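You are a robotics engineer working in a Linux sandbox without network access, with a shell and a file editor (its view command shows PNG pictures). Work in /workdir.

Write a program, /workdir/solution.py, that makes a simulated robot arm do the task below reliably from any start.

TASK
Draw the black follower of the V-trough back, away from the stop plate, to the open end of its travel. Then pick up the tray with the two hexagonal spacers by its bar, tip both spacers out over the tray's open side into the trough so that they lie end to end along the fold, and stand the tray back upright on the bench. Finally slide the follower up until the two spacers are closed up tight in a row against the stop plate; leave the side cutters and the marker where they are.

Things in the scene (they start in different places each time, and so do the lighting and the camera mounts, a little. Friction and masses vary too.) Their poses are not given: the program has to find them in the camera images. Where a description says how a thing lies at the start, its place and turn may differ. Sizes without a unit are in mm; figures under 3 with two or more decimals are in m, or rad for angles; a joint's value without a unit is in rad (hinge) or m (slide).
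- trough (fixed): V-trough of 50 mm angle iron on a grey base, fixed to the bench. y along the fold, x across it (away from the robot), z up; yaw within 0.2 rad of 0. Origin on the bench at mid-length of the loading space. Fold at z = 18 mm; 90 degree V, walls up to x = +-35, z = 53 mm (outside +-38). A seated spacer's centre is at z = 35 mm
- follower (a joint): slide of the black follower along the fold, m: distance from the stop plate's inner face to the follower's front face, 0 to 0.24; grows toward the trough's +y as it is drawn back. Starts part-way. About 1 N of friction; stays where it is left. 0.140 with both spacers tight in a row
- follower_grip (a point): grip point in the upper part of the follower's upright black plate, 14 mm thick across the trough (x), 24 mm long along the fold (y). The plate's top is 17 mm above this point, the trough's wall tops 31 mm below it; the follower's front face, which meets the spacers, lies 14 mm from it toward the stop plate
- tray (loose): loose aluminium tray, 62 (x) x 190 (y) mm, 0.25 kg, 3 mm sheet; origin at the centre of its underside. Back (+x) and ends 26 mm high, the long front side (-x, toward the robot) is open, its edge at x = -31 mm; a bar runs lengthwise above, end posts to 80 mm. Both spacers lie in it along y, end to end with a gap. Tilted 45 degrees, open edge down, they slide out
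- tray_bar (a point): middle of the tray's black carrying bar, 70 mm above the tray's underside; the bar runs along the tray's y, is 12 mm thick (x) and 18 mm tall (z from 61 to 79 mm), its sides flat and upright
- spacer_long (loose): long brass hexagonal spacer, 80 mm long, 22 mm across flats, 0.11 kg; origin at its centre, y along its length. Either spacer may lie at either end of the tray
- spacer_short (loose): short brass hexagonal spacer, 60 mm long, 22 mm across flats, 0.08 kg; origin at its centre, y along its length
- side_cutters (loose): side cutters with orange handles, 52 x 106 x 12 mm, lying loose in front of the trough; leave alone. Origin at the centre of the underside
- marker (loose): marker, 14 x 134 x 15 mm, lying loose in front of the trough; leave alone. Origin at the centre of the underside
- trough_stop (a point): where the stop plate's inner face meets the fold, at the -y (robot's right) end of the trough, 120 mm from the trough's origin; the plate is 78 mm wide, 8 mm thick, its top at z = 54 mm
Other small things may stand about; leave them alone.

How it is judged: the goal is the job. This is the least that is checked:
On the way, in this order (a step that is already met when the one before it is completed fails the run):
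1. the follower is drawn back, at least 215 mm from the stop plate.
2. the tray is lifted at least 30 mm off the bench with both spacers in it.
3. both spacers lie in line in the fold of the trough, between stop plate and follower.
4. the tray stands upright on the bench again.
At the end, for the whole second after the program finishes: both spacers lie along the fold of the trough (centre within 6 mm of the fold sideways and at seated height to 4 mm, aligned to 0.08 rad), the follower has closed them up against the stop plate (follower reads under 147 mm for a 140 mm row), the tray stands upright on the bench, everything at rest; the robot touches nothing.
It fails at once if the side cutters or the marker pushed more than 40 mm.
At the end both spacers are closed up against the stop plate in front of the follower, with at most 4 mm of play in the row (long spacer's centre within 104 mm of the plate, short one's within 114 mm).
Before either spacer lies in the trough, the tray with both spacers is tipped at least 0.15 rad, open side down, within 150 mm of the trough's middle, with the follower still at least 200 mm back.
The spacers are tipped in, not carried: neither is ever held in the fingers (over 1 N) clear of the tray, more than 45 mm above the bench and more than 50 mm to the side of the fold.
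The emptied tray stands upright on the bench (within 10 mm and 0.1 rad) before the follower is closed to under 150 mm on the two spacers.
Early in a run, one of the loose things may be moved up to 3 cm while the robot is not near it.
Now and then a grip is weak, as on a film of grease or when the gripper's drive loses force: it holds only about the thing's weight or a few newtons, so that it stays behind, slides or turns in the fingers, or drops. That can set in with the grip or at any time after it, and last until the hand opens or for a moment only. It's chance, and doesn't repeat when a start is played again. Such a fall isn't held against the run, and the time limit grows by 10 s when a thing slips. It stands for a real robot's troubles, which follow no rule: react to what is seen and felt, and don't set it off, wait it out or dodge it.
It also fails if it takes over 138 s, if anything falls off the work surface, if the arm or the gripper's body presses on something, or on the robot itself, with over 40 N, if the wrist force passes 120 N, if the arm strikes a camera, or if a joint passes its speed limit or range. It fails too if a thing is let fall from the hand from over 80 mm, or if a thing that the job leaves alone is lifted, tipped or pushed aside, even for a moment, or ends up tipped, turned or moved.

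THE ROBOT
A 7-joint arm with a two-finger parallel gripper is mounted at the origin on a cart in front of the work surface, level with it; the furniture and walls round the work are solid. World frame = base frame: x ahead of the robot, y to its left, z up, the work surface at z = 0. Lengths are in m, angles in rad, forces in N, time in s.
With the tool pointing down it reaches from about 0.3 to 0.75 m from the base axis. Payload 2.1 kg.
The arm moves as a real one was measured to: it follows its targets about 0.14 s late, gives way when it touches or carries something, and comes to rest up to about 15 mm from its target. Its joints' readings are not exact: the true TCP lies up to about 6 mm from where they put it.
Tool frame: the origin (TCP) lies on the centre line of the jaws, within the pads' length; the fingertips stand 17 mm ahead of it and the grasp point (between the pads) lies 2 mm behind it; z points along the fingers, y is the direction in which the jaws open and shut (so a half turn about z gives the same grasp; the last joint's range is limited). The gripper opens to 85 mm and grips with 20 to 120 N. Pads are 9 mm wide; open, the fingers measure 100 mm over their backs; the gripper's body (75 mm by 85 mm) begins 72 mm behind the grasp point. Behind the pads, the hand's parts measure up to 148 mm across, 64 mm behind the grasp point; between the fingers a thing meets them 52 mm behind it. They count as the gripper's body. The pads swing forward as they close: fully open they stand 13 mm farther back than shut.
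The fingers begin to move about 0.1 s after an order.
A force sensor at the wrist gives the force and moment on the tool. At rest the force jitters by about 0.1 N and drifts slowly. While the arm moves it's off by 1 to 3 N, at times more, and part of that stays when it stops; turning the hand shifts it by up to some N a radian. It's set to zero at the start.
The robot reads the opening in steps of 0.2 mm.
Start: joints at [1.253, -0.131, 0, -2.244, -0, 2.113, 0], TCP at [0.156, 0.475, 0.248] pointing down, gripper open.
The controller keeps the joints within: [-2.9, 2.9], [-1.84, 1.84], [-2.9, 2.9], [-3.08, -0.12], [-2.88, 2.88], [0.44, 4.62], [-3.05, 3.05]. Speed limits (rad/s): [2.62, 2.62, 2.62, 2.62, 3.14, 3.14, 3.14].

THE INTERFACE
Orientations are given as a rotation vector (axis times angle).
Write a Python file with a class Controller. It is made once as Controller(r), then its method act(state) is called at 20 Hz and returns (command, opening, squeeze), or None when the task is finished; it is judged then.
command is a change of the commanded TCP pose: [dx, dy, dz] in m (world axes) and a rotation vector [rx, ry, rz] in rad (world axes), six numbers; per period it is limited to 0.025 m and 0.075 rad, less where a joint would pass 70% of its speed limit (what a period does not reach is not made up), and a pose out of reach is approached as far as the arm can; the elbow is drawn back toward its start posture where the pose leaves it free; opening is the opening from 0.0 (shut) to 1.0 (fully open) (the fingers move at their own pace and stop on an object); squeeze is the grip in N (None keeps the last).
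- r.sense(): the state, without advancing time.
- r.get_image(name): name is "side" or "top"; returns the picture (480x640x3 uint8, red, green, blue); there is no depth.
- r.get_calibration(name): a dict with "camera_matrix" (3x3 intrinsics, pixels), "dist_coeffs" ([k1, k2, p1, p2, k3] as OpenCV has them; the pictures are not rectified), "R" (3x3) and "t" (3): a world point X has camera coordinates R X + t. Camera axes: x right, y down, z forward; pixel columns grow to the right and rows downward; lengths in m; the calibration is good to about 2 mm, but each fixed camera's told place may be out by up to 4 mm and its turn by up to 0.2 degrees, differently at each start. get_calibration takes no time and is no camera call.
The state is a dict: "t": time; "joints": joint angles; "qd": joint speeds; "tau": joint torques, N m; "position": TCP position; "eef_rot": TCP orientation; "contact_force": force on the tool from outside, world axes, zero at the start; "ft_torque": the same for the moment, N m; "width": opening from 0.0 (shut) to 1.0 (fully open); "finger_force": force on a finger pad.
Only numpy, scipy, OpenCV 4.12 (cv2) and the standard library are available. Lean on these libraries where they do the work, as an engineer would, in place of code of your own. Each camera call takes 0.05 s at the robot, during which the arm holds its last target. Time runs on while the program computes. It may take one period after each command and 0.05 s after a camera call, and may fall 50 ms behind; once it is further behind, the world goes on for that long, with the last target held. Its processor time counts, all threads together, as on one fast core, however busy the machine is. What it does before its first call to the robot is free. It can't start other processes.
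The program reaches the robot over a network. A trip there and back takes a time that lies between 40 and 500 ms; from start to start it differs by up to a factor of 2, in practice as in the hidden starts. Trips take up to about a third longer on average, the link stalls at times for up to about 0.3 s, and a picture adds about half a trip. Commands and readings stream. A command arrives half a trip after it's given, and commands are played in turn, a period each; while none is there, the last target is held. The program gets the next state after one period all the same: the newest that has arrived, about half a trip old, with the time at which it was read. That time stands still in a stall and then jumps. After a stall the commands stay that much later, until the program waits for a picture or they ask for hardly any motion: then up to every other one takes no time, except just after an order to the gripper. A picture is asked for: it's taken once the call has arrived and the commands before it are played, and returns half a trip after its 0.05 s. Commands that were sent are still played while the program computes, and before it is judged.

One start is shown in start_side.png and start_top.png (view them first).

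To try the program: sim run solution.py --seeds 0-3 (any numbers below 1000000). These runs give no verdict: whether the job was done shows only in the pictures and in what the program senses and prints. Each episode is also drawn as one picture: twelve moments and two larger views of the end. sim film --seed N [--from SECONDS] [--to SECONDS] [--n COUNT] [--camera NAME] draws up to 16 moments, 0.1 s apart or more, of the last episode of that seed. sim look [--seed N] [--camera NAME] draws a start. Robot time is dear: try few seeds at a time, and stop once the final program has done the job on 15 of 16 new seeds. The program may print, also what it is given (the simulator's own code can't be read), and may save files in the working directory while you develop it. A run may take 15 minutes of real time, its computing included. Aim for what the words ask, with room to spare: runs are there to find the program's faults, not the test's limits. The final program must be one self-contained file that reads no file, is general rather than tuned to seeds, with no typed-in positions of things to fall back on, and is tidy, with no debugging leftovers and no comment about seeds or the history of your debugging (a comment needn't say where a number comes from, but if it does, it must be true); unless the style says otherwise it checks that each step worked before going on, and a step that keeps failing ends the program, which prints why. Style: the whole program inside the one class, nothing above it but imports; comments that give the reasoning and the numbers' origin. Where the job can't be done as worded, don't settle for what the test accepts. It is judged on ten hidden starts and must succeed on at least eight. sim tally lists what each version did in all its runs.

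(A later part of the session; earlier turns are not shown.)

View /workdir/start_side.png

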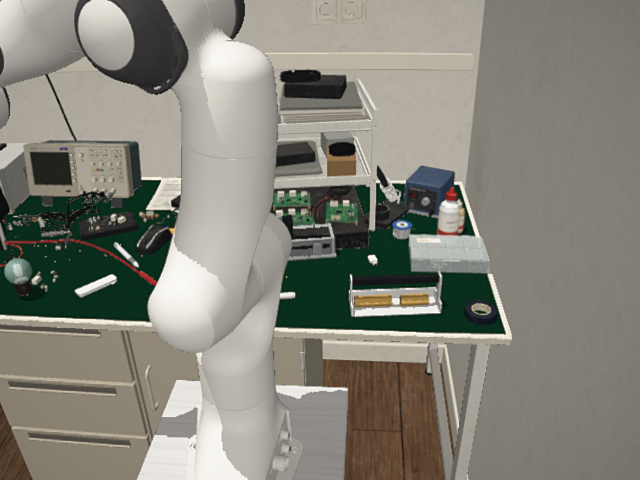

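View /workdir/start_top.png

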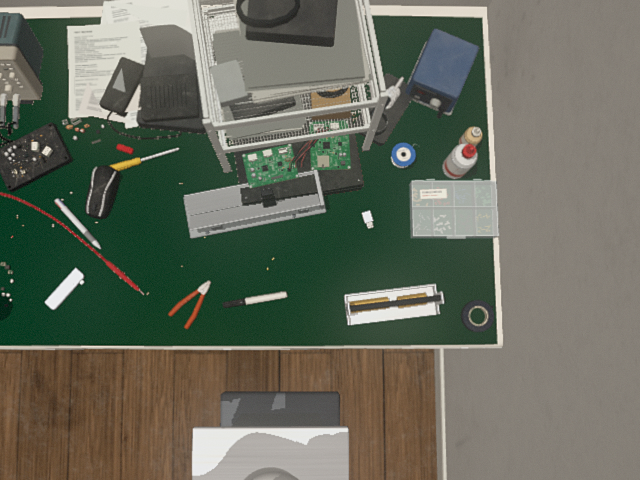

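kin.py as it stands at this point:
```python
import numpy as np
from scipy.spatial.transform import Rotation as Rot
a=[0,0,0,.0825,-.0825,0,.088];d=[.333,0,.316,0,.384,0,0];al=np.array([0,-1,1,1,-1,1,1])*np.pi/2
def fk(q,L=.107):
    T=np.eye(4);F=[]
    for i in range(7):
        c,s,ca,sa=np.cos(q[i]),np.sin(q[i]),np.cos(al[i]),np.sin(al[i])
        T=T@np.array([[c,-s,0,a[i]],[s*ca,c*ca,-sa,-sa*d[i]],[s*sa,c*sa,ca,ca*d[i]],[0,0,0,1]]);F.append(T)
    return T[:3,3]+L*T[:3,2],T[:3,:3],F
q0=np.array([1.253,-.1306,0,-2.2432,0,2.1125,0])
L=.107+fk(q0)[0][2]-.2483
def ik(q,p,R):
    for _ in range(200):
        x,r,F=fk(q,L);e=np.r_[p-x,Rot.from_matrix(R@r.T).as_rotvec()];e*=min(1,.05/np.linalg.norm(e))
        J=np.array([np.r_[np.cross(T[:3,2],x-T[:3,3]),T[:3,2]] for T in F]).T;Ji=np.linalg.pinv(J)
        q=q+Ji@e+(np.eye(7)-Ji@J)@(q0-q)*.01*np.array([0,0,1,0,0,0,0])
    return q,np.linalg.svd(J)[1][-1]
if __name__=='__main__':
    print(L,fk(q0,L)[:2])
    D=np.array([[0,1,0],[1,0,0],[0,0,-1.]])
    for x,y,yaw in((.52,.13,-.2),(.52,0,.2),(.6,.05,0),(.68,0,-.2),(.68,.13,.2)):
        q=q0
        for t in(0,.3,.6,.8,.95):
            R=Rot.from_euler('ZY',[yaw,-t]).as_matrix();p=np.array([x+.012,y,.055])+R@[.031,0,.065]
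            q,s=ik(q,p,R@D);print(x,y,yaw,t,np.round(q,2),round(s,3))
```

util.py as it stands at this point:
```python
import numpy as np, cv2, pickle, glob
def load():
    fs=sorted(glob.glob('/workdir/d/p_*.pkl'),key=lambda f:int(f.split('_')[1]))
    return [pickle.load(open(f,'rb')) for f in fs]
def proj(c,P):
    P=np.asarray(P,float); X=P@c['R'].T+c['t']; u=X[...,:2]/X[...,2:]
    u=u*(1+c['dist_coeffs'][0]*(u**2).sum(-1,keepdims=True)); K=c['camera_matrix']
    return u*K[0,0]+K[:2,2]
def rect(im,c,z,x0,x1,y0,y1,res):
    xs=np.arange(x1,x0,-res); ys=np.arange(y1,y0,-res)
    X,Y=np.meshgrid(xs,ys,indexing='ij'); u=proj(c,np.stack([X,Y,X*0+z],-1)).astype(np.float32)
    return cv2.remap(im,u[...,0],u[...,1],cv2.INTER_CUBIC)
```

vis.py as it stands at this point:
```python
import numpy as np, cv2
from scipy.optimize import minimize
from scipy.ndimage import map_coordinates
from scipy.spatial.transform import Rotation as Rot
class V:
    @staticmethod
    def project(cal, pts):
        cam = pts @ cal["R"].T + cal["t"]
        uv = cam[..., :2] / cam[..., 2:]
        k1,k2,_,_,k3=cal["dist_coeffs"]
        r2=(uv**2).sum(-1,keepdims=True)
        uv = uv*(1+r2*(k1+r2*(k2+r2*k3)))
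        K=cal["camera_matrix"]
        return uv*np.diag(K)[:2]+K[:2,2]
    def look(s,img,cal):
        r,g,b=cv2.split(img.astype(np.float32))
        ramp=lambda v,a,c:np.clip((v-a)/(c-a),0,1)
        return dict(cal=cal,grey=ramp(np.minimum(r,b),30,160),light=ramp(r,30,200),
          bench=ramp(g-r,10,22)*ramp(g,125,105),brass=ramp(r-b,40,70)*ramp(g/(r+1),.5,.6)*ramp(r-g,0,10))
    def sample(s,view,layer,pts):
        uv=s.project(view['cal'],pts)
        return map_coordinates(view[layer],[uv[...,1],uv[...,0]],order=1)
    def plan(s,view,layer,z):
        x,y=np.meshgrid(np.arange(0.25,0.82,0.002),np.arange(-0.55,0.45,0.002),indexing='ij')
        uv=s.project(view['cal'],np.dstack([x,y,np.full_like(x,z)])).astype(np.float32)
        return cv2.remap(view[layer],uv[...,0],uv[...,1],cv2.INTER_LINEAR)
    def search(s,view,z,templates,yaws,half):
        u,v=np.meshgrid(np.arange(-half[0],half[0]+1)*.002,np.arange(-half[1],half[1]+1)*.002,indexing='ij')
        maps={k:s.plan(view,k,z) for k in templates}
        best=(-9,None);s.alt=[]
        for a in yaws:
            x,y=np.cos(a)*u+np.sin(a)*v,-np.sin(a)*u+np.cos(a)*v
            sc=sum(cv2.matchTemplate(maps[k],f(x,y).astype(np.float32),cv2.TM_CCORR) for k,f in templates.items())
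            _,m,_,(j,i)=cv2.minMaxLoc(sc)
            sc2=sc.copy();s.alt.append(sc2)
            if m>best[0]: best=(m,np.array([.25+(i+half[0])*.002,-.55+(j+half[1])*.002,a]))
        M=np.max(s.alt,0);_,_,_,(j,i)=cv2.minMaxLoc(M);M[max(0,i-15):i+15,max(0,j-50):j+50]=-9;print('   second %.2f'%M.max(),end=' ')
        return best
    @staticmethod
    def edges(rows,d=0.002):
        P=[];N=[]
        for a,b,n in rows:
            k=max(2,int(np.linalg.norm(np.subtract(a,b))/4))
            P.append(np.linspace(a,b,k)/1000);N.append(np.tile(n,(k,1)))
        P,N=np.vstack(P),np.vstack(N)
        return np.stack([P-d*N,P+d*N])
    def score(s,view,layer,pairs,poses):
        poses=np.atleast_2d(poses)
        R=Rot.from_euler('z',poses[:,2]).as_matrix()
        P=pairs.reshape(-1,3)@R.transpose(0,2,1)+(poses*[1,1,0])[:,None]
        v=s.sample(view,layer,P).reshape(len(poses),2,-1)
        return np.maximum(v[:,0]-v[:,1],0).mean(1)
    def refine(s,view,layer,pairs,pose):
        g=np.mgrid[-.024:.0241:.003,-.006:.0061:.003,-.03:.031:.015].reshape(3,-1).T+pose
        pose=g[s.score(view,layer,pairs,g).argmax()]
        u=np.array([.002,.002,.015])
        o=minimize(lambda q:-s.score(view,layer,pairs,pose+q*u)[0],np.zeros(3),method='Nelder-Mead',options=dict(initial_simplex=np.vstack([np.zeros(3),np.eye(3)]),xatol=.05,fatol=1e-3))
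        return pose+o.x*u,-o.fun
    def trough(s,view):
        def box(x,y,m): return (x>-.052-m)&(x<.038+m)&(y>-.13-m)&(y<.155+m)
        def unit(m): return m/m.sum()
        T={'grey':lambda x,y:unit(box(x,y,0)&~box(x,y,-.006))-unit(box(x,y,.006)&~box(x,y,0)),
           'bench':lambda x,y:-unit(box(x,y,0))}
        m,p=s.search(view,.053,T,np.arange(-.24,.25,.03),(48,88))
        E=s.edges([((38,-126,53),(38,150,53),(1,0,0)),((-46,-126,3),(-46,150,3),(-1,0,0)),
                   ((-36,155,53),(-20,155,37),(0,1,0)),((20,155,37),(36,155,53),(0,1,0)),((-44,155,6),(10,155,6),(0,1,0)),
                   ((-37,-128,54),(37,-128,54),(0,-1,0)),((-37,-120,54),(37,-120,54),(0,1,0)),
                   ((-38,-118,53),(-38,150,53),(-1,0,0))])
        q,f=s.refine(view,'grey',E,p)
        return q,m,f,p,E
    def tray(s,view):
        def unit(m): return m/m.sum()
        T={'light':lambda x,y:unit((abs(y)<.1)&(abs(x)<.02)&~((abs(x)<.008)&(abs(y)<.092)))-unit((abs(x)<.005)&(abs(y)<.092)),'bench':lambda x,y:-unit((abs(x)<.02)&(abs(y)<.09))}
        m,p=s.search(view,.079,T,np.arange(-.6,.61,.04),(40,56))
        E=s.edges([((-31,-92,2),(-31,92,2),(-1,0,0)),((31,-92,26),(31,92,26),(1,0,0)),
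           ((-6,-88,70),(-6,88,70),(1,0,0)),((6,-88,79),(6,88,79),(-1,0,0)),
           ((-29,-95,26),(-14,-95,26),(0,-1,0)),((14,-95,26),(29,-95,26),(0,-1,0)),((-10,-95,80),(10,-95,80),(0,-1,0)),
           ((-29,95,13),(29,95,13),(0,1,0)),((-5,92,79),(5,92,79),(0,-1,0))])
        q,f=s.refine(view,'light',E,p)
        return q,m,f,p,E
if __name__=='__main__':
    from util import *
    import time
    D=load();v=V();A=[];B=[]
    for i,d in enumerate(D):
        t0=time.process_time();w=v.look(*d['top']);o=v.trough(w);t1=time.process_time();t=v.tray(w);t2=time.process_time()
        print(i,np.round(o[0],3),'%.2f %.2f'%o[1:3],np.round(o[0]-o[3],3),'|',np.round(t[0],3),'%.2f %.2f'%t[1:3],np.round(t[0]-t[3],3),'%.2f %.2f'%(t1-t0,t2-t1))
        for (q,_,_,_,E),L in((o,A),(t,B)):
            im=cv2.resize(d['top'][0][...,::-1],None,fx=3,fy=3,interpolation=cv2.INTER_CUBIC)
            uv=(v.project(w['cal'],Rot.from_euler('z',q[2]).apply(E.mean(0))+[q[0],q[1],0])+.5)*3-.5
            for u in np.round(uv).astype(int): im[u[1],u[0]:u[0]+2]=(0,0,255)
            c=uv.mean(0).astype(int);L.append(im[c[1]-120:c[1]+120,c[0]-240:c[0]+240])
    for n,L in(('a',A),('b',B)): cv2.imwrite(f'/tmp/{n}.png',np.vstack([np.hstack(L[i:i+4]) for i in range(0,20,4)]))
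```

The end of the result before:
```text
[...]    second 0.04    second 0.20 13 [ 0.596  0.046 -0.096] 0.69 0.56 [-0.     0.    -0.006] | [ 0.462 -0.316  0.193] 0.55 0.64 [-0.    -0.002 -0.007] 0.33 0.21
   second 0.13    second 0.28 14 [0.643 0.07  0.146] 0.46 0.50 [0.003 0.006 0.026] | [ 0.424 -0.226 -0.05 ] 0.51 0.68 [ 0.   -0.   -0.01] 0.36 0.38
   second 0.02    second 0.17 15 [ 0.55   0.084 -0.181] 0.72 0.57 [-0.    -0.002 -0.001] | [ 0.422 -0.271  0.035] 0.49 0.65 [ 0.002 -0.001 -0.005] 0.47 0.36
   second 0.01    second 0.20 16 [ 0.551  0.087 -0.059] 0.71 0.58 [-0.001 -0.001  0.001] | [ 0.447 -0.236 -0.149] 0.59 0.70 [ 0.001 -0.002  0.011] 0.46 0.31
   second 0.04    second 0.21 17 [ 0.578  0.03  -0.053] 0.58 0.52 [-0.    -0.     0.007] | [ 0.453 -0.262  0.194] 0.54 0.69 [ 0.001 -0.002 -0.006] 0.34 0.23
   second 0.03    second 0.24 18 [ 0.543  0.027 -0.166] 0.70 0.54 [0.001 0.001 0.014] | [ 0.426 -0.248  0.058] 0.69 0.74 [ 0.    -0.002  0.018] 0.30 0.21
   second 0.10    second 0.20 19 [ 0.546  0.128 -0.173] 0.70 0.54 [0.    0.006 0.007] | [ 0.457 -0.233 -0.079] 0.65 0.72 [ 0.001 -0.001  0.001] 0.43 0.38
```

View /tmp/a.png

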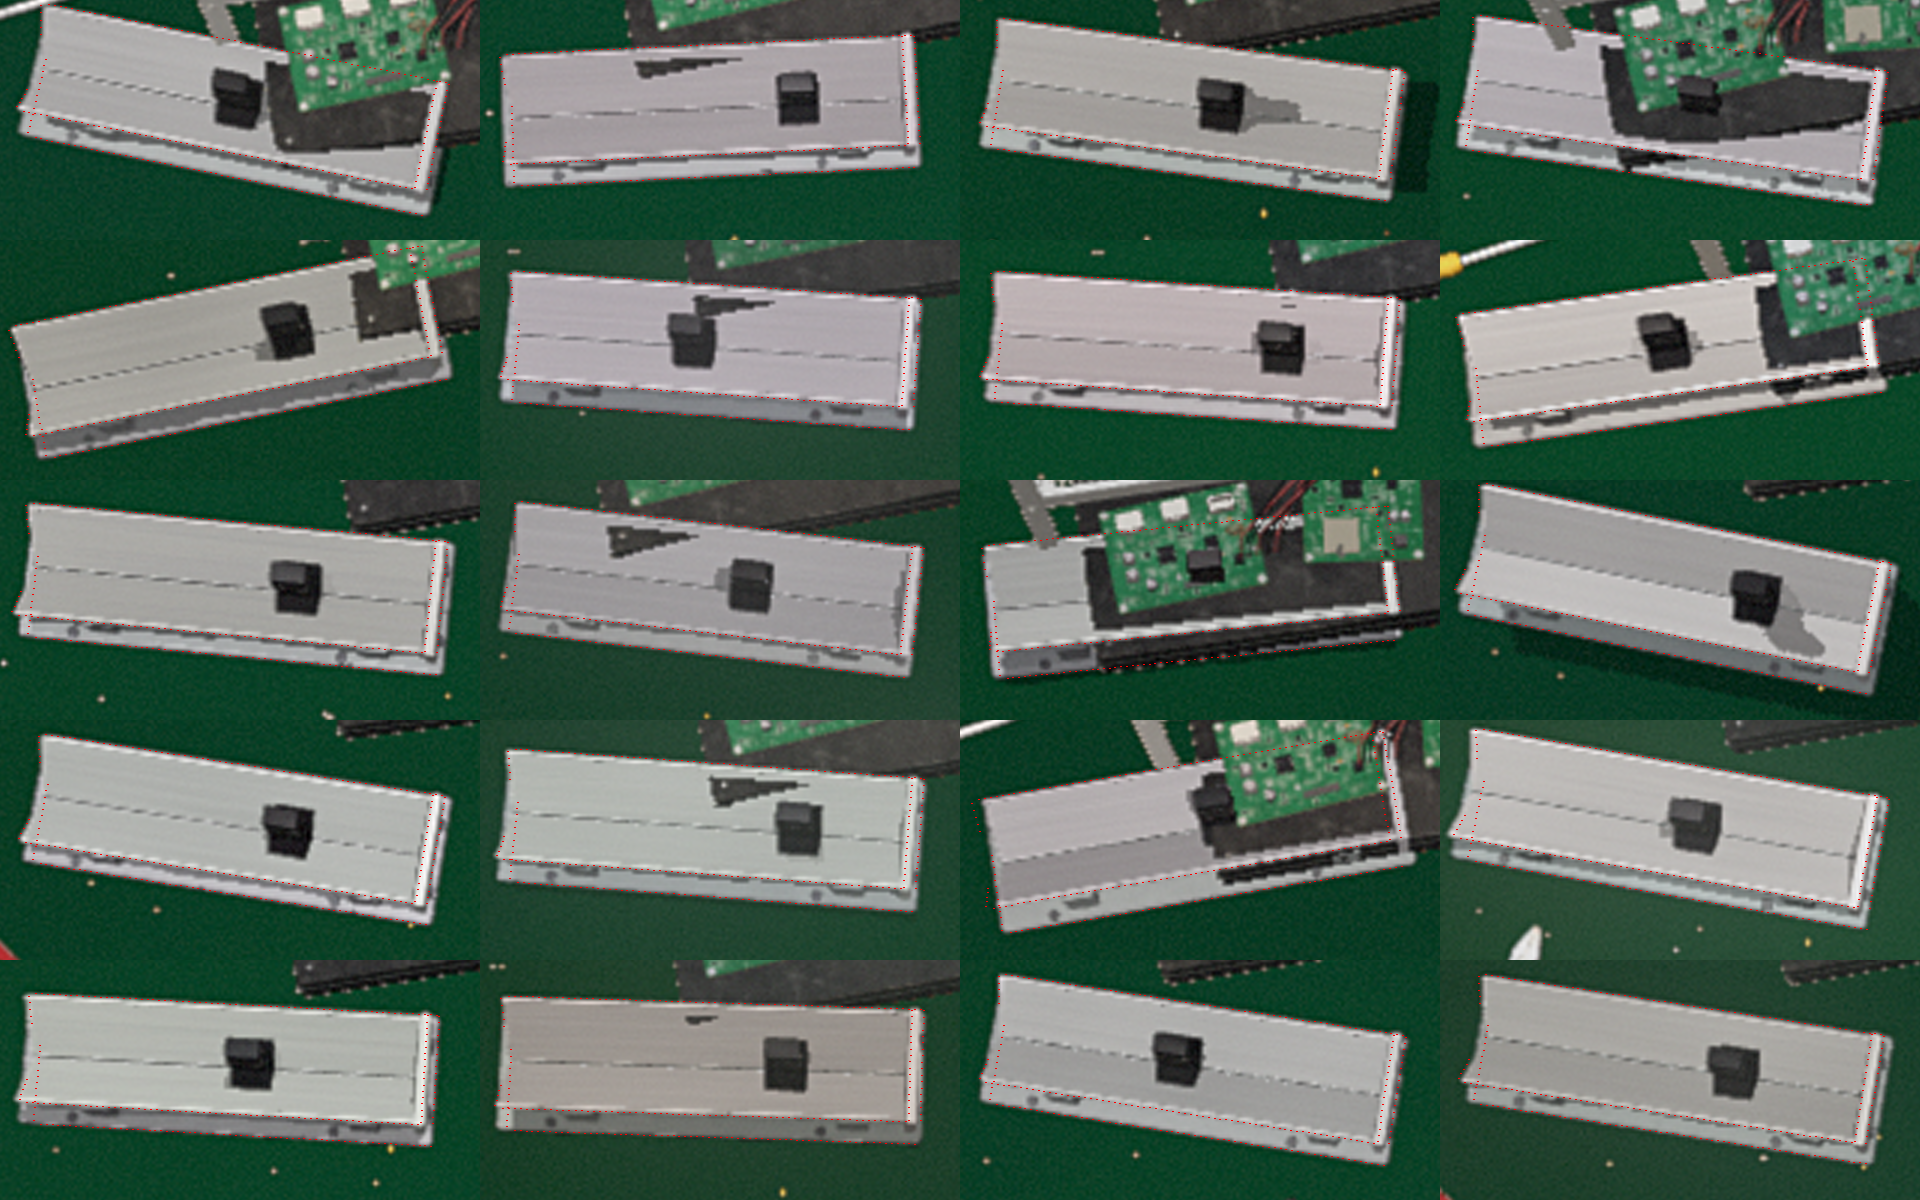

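```bash
cd /workdir; cat > k2.py <<'E'
from kin import *
import itertools
def step(q,p,R,mode):
    for _ in range(3):
        x,r,F=fk(q,L);e=np.r_[p-x,Rot.from_matrix(R@r.T).as_rotvec()]
        J=np.array([np.r_[np.cross(T[:3,2],x-T[:3,3]),T[:3,2]] for T in F]).T;Ji=np.linalg.pinv(J)
        n=(q0-q)*[0,.02,.02*0,0,0,0,0][0] if mode==0 else (q0-q)*.02 if mode==1 else (q0-q)*np.array([0,0,.5,0,0,0,0])
        q=q+Ji@e+(np.eye(7)-Ji@J)@n
    return q
D=Rot.from_matrix([[0,1,0],[1,0,0],[0,0,-1.]])
for lean in(0,.3,.45,-.3,-.45):
  for mode in(0,1,2):
    lo=np.full(7,9.);hi=-lo;sp=0
    for x,y,yaw in itertools.product((.51,.59,.68),(-.03,.15),(-.2,0,.2)):
        q=np.array([0,.3,0,-2,0,2.3,-1.57]);Q=[]
        for k,t in enumerate(np.r_[np.zeros(15),np.linspace(0,.9,46)]):
            R=Rot.from_euler('ZY',[yaw,-t]);p=np.array([x+.012,y,.058])+R.apply([.031,0,.065])
            q=step(q,p,(R*Rot.from_euler('x',lean)*D).as_matrix(),mode)
            if k>14:Q.append(q)
        Q=np.array(Q);lo=np.minimum(lo,Q.min(0));hi=np.maximum(hi,Q.max(0));sp=max(sp,abs(np.diff(Q,axis=0)).max()/.02)
    print(lean,mode,np.round(lo,1),np.round(hi,1),round(sp,1))
E
python3 k2.py
python3 - <<'E'
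from vis import *
from util import *
D=load();v=V();A=[]
for i in (2,6,8,11,12,16,19,1,9,17):
    w=v.look(*D[i]['top']);q=v.trough(w)[0]
    x,y=np.meshgrid(np.arange(.05,-.065,-.00033),np.r_[np.arange(.17,.13,-.00033),np.arange(-.105,-.15,-.00033)],indexing='ij')
    P=Rot.from_euler('z',q[2]).apply(np.c_[x.ravel(),y.ravel(),x.ravel()*0+.053])+[q[0],q[1],0]
    uv=v.project(w['cal'],P).reshape(*x.shape,2).astype(np.float32)
    im=cv2.remap(D[i]['top'][0],uv[...,0],uv[...,1],cv2.INTER_CUBIC)[...,::-1].copy()
    for yy in(.155,-.12,-.128): im[::6,np.argmin(abs(y[0]-yy))]=(0,0,255)
    A.append(im)
cv2.imwrite('/tmp/a.png',np.vstack([np.hstack(A[:5]),np.hstack(A[5:])]))
E
```

View /tmp/a.png

```text
0 0 [-1.1 -0.1 -1.3 -2.7 -2.9  2.1 -4.7] [ 1.4  1.   1.  -1.3  3.   4.   1.4] 17.7
0 1 [-0.8 -0.5 -2.1 -2.9 -2.9  2.1 -4.4] [ 2.   0.9  0.7 -1.3  2.5  4.1  1.4] 22.2
0 2 [-0.4 -0.1 -0.3 -2.7 -2.9  2.1 -4.6] [ 0.5  0.7  0.5 -1.3  3.   4.   1.4] 16.7
0.3 0 [-1.2 -0.1 -0.6 -2.7  0.2  1.9 -4.7] [ 0.9  1.2  1.3 -1.3  3.5  4.1 -1.4] 17.4
0.3 1 [-0.6 -0.1 -1.5 -2.7 -0.3  1.9 -4.4] [ 2.2  1.3  0.9 -1.3  3.   4.  -1.1] 11.4
0.3 2 [-0.3 -0.1 -0.3 -2.7  0.1  1.9 -4.7] [ 0.6  0.8  0.5 -1.3  3.4  3.8 -1.4] 14.6
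0.45 0 [-0.8 -0.1  0.  -2.7  0.4  1.8 -4.3] [ 0.1  1.1  1.2 -1.2  3.   4.  -1.6] 8.7
0.45 1 [-0.6 -0.1 -1.2 -2.7 -0.1  1.8 -4.3] [ 1.5  0.8  1.  -1.2  3.1  3.9 -1.4] 7.4
0.45 2 [-0.4 -0.1 -0.  -2.7  0.4  1.8 -4.3] [ 0.4  0.8  0.  -1.2  3.   3.  -1.6] 5.2
-0.3 0 [ 0.  -0.1 -1.1 -2.7 -2.9  1.8 -1.5] [ 0.9  0.9  0.  -1.  -0.3  3.9  1.2] 10.1
-0.3 1 [ 0.2 -0.1 -1.4 -2.7 -2.9  1.8 -1.6] [ 1.4  1.  -0.1 -1.1 -0.2  4.   1.1] 8.2
-0.3 2 [-0.2 -0.1 -0.1 -2.7 -2.9  1.8 -1.5] [ 0.6  0.9  0.1 -1.  -0.3  3.1  1.2] 6.1
-0.45 0 [ 0.2 -0.1 -0.6 -2.7 -2.5  1.6 -1.4] [ 0.8  1.   0.  -0.8 -0.4  3.   0.9] 5.5
-0.45 1 [ 0.3 -0.1 -1.3 -2.8 -2.5  1.6 -1.4] [ 1.1  1.  -0.2 -0.8 -0.2  3.8  0.9] 9.1
-0.45 2 [-0.1 -0.1 -0.  -2.7 -2.5  1.6 -1.4] [ 0.7  1.   0.  -0.8 -0.4  2.9  0.9] 4.2
   second 0.09    second 0.18    second 0.16    second 0.00    second 0.10    second 0.01    second 0.10    second 0.07    second 0.05    second 0.04
```

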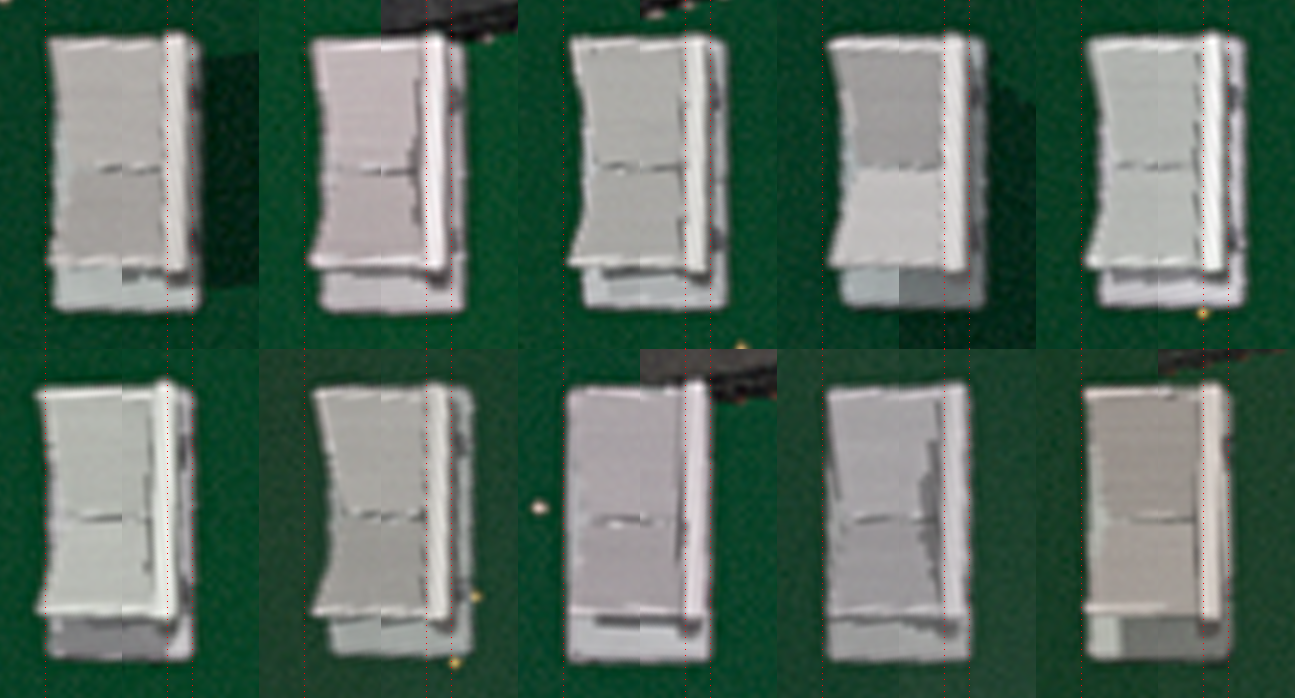

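```bash
cd /workdir; cat > v1.py <<'E'
import numpy as np, cv2
from scipy.optimize import minimize
from scipy.ndimage import map_coordinates
from scipy.spatial.transform import Rotation as Rot
class Controller:
    DOWN=Rot.from_matrix([[0,1,0],[1,0,0],[0,0,-1.]])
    def __init__(s,r):
        s.r=r;s.job=s.run();s.opening=1.;s.squeeze=80.;s.cp=None;s.lag=.7
    def act(s,st):
        s.st=st;s.p=np.array(st['position']);s.R=Rot.from_rotvec(st['eef_rot'])
        if s.cp is None:
            s.cp=s.p.copy();s.cR=s.R;s.rp=s.p.copy();s.rR=s.R;s.bp=np.zeros(3);s.br=np.zeros(3)
        try: next(s.job)
        except StopIteration: return None
        dp=s.rp+s.bp-s.cp;dr=(Rot.from_rotvec(s.br)*s.rR*s.cR.inv()).as_rotvec()
        dp*=min(1,.024/(np.linalg.norm(dp)+1e-9));dr*=min(1,.07/(np.linalg.norm(dr)+1e-9))
        s.cp=s.cp+dp;s.cR=Rot.from_rotvec(dr)*s.cR
        return np.r_[dp,dr],s.opening,s.squeeze
    def wait(s,T):
        for _ in range(round(T*20)): yield
    def follow(s,f,T):
        n=max(2,round(T*20))
        for k in range(1,n+1):
            s.rp,s.rR=f(.5-.5*np.cos(np.pi*k/n));yield
    def move(s,p,R=None,v=.2):
        p0,R0=s.rp,s.rR;w=((R0 if R is None else R)*R0.inv()).as_rotvec()
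        yield from s.follow(lambda u:(p0+u*(p-p0),Rot.from_rotvec(u*w)*R0),.35+max(np.linalg.norm(p-p0)/v,np.linalg.norm(w)/.7))
    def settle(s,n=2):
        for i in range(n):
            yield from s.wait(.9)
            e=s.rp-s.p;w=(s.rR*s.R.inv()).as_rotvec()
            print('  settle %.1f'%s.st['t'],np.round(e*1e3,1),np.round(w,3),np.round(s.bp*1e3,1),np.round(s.st['contact_force'],1))
            if np.linalg.norm(e)<.002:return
            s.bp=s.bp+e;s.br=s.br+w
    def snap(s,n): return s.r.get_image(n),s.r.get_calibration(n)
    def push(s,T,y):
        d=T(0,y,0)-T(0,0,0);d/=np.linalg.norm(d)
        d=d*np.sign((T(0,y,.088)-s.rp)@d)
        yield from s.move(T(0,y,.088)-.015*d,v=.1)
        yield from s.wait(.6)
        f0=np.array(s.st['contact_force'])
        for _ in range(80):
            s.rp=s.rp+d*.00075;yield
            if (f0-s.st['contact_force'])@d>6:break
        yield from s.wait(.6)
        print('push',(s.p-T(0,y,.088))@d,(s.rp-s.p)@d,f0,s.st['contact_force'])
        yield from s.move(s.rp-d*.025-d*((s.rp-s.p)@d))
        yield from s.move(s.rp+[0,0,.08])
    def run(s):
        w=s.look(*s.snap('top'));q=s.trough(w)[0];print('trough',q)
        Z=Rot.from_euler('z',q[2]);T=lambda *p:Z.apply(p)+[q[0],q[1],0]
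        s.opening=.07
        yield from s.move(T(0,-.12,.16),Z*s.DOWN,v=.25)
        yield from s.settle(1)
        yield from s.move(T(0,-.12,.088),v=.1)
        yield from s.settle()
        yield from s.push(T,.1175)
        yield from s.move(np.array([.42,.2,.22]))
        w=s.look(*s.snap('top'));t=s.tray(w)[0];print('tray',t)
        G=Rot.from_euler('x',-.45)*s.DOWN;Y=Rot.from_euler('z',t[2]);B=np.array([t[0],t[1],.066])
        s.opening=.6
        yield from s.move(B+[0,0,.08],Y*G,v=.25)
        yield from s.settle(1)
        yield from s.move(B,v=.1)
        yield from s.settle()
        s.opening=0
        yield from s.wait(1.5)
        s.snap('side');s.snap('top')
        yield from s.move(B+[0,0,.045],v=.08)
        yield from s.settle(1)
        s.snap('side')
        def pour(a):
            R=Z*Rot.from_euler('y',-a)
            return T(.012,0,.052+.018*max(0,1-a/.5))+R.apply([.031,0,.066]),R*G
        yield from s.move(B+[0,0,.075],v=.08)
        yield from s.move(*pour(0),v=.15)
        yield from s.settle()
        s.snap('top');s.snap('side')
        yield from s.follow(lambda u:pour(.9*u),4.5)
        yield from s.settle(1)
        s.snap('top');s.snap('side')
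        yield from s.move(s.rp+[0,0,.035],v=.08)
        yield from s.move(pour(0)[0]+[0,0,.01],pour(0)[1],v=.04)
        yield from s.move(B+[0,0,.075],Y*G,v=.15)
        yield from s.move(B+[0,0,.015],v=.1)
        yield from s.settle(1)
        yield from s.move(B-[0,0,.003],v=.03)
        yield from s.wait(.7)
        s.opening=.6
        yield from s.wait(1.)
        yield from s.move(B+[0,0,.1],v=.1)
        s.opening=.07
        yield from s.move(T(0,.175,.17),Z*s.DOWN,v=.25)
        s.snap('top');s.snap('side')
        yield from s.move(T(0,.175,.088),v=.1)
        yield from s.settle()
        yield from s.push(T,.0505)
        yield from s.move(np.array([.42,.3,.22]))
        s.snap('top')
E
python3 - <<'E'
s=open('/workdir/vis.py').read()
s=s.replace("155","152").replace("((-37,-128,54),(37,-128,54),(0,-1,0)),","((-37,-128,54),(37,-128,54),(0,-1,0)),((-44,-134,4),(20,-134,4),(0,-1,0)),")
s=s.replace("print('   second %.2f'%M.max(),end=' ')","pass")
open('/workdir/vis.py','w').write(s)
open('/workdir/v1.py','a').write(s[s.index("    @staticmethod"):s.index("if __name__")])
E
cat > wrap.txt <<'E'

import pickle as _pk, os as _os, time as _time
_Base=Controller
class _R:
    def __init__(s,r,log): s.r=r;s.log=log
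    def sense(s): return s.r.sense()
    def get_calibration(s,n): return s.r.get_calibration(n)
    def get_image(s,n):
        im=s.r.get_image(n);s.log['im'].append((len(s.log['st']),n,im,s.r.get_calibration(n)));return im
class Controller(_Base):
    def __init__(s,r):
        s._log={'st':[],'im':[],'cmd':[]};s._id='%d_%d'%(_time.time()%1e6,_os.getpid());print('log',s._id)
        super().__init__(_R(r,s._log))
    def act(s,st):
        s._log['st'].append(dict(st))
        try: o=super().act(st)
        except Exception:
            import traceback;print(traceback.format_exc());o=None
        s._log['cmd'].append(o)
        if o is None or len(s._log['st'])%400==0: _pk.dump(s._log,open('/workdir/logs/%s.pkl'%s._id,'wb'))
        return o
E
mkdir -p logs; cat v1.py wrap.txt > dev.py; python3 vis.py; time sim run dev.py --seeds 2,9 || true
```

```text
0 [ 0.649  0.077 -0.196] 0.58 0.55 [0.003 0.003 0.014] | [ 0.466 -0.293 -0.012] 0.75 0.71 [ 0.    -0.001 -0.012] 0.40 0.24
1 [ 0.59  -0.006  0.034] 0.75 0.60 [0.002 0.    0.004] | [ 0.459 -0.231  0.188] 0.55 0.70 [ 0.001 -0.001 -0.012] 0.20 0.22
2 [ 0.575  0.031 -0.164] 0.74 0.59 [ 0.001  0.001 -0.014] | [ 0.478 -0.255 -0.027] 0.69 0.70 [ 0.002 -0.001 -0.027] 0.19 0.22
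3 [ 0.64   0.01  -0.171] 0.54 0.51 [0.002 0.002 0.009] | [ 0.429 -0.291  0.2  ] 0.67 0.73 [ 0.001 -0.003  0.   ] 0.27 0.21
4 [0.604 0.14  0.179] 0.59 0.60 [ 0.002  0.002 -0.001] | [ 0.39  -0.237  0.061] 0.63 0.71 [ 0.    -0.001  0.021] 0.29 0.22
5 [ 0.59   0.036 -0.047] 0.63 0.51 [0.002 0.004 0.013] | [ 0.428 -0.279  0.147] 0.56 0.67 [ 0.    -0.001 -0.013] 0.29 0.23
6 [ 0.584  0.109 -0.087] 0.76 0.60 [0.002 0.005 0.003] | [ 0.429 -0.247 -0.271] 0.60 0.71 [ 0.001 -0.001  0.009] 0.30 0.27
7 [0.639 0.115 0.113] 0.54 0.59 [ 0.003  0.001 -0.007] | [ 0.462 -0.239 -0.228] 0.61 0.74 [ 0.    -0.003  0.012] 0.41 0.36
8 [ 0.572  0.128 -0.108] 0.72 0.64 [0.    0.004 0.012] | [ 0.402 -0.27   0.109] 0.62 0.71 [-0.    -0.002 -0.011] 0.55 0.39
9 [ 0.585 -0.022 -0.141] 0.73 0.56 [0.001 0.    0.009] | [ 0.396 -0.219  0.02 ] 0.59 0.68 [ 0.    -0.001  0.02 ] 0.33 0.35
10 [ 0.67  -0.016  0.109] 0.20 0.40 [-0.014 -0.002 -0.011] | [ 0.479 -0.256 -0.22 ] 0.52 0.73 [ 0.001 -0.002  0.02 ] 0.46 0.37
11 [ 0.535  0.093 -0.187] 0.64 0.54 [ 0.001  0.005 -0.007] | [ 0.448 -0.348  0.234] 0.63 0.70 [ 0.002 -0.004 -0.006] 0.50 0.40
12 [ 0.539  0.12  -0.13 ] 0.75 0.61 [ 0.001  0.006 -0.01 ] | [ 0.448 -0.224  0.254] 0.62 0.63 [-0.     0.004  0.014] 0.37 0.40
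13 [ 0.596  0.051 -0.096] 0.71 0.55 [ 0.     0.003 -0.006] | [ 0.462 -0.316  0.193] 0.55 0.64 [-0.    -0.002 -0.007] 0.57 0.37
14 [0.644 0.065 0.147] 0.50 0.53 [ 0.004 -0.001 -0.003] | [ 0.424 -0.226 -0.05 ] 0.51 0.68 [ 0.   -0.   -0.01] 0.52 0.35
15 [ 0.55   0.084 -0.181] 0.72 0.54 [-0.    -0.002 -0.001] | [ 0.422 -0.271  0.035] 0.49 0.65 [ 0.002 -0.001 -0.005] 0.47 0.36
16 [ 0.552  0.094 -0.058] 0.71 0.58 [-0.     0.004  0.002] | [ 0.447 -0.236 -0.149] 0.59 0.70 [ 0.001 -0.002  0.011] 0.42 0.40
17 [ 0.578  0.032 -0.053] 0.60 0.50 [0.    0.002 0.007] | [ 0.453 -0.262  0.194] 0.54 0.69 [ 0.001 -0.002 -0.006] 0.39 0.32
18 [ 0.543  0.03  -0.166] 0.72 0.53 [0.001 0.002 0.014] | [ 0.426 -0.248  0.058] 0.69 0.74 [ 0.    -0.002  0.018] 0.41 0.21
19 [ 0.546  0.129 -0.173] 0.70 0.55 [0.    0.007 0.007] | [ 0.457 -0.233 -0.079] 0.65 0.72 [ 0.001 -0.001  0.001] 0.21 0.29
seed 2: ran (68.95 s, 0.56 s of it while the program computed)
  peaks (forces smoothed over 0.04 s; joint_speed as a share of its limit): {'wrist_N': 10.46, 'joint_speed': 0.44}
  printed:
    log 218900_1569
    trough [ 0.57458434  0.03114845 -0.16360607]
      settle 4.7 [ 3.1 -2.1  2.7] [0.008 0.006 0.005] [0. 0. 0.] [ 0.4 -0.3  0.4]
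      settle 6.7 [-2.5  1.2 -0.9] [ 0.002 -0.017  0.001] [ 3.1 -2.1  2.7] [ 0.1 -0.2 -0.1]
      settle 7.6 [-4.3 -1.2  2.8] [-0.01  -0.     0.003] [ 0.6 -0.9  1.8] [-0.3 -0.1  0.1]
    push -0.007829029600596728 0.028079029600596616 [-0.45740806 -1.04921121  0.22999581] [-2.33163073 -9.60245358  1.69713024]
    tray [ 0.47771773 -0.25479029 -0.02779839]
      settle 20.4 [ 8.6 -5.2 -2.6] [-0.012  0.012  0.006] [-3.7 -2.   4.7] [ 0. -0. -0.]
      settle 22.5 [-0.1  0.6 -1.8] [ 0.    -0.014 -0.021] [ 4.9 -7.2  2.1] [ 0.  -0.4  0. ]
      settle 26.9 [-6.   5.9 12. ] [ 0.014 -0.003 -0.014] [ 4.9 -7.2  2.1] [-0.3 -0.7 -3.9]
      settle 31.7 [ 5.1  2.5 -3.9] [-0.007 -0.002 -0.021] [-1.1 -1.3 14.1] [-0.1 -0.1 -4. ]
      settle 32.6 [ 0.8  0.8 -0.6] [-0.002 -0.001 -0.003] [ 4.   1.2 10.2] [-0.   0.1 -4.5]
      settle 39.4 [-6.3 -3.4  4.6] [ 0.    -0.031  0.022] [ 4.   1.2 10.2] [-0.2 -0.3 -1.9]
      settle 47.8 [ 7.1 -3.  -9. ] [-0.008  0.015 -0.006] [-2.3 -2.2 14.8] [-0.2 -0.  -1.9]
      settle 57.4 [-5.7  8.1 -3.7] [ 0.021  0.015 -0.009] [ 4.8 -5.2  5.8] [-0.1 -0.   0.1]
      settle 58.3 [-1.  -0.8 -2.1] [0.002 0.004 0.01 ] [-0.9  2.8  2.1] [-0.1 -0.2 -0.1]
    push -0.00012700847246729008 0.02787700847246715 [ 0.56931627  0.61915961 -1.46637738] [ 2.55940136  9.84630014 -1.95420279]
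seed 9: stopped at 10.24 s: the arm or the gripper's body pressed on something with over 40 N (gripper body/arm wrist3 on mesh_rack_c1) (10.24 s, 0.17 s of it while the program computed)
  peaks (forces smoothed over 0.04 s; joint_speed as a share of its limit): {'wrist_N': 41.67, 'joint_speed': 0.33}
  printed:
    log 218900_1570
    trough [ 0.66962817 -0.01580856  0.10885118]
      settle 5.3 [ 2.5 -4.2  3.5] [-0.001  0.007  0.007] [0. 0. 0.] [-0.3  0.1 -0.3]
      settle 7.2 [ -6.5   1.7 -24.2] [-0.005  0.008 -0.025] [ 2.5 -4.2  3.5] [-9.6  1.3 13.4]
      settle 8.1 [-10.4   2.1 -22.8] [ 0.002  0.032 -0.001] [ -4.   -2.4 -20.6] [-9.9  0.8 23.9]
seed 2 drawn, picture: /workdir/pics/film_22_2.png
seed 9 drawn, picture: /workdir/pics/film_22_9.png
2 run

real	3m19.031s
user	0m0.040s
sys	0m0.004s
```

View /workdir/pics/film_22_2.png

View /workdir/pics/film_22_9.png

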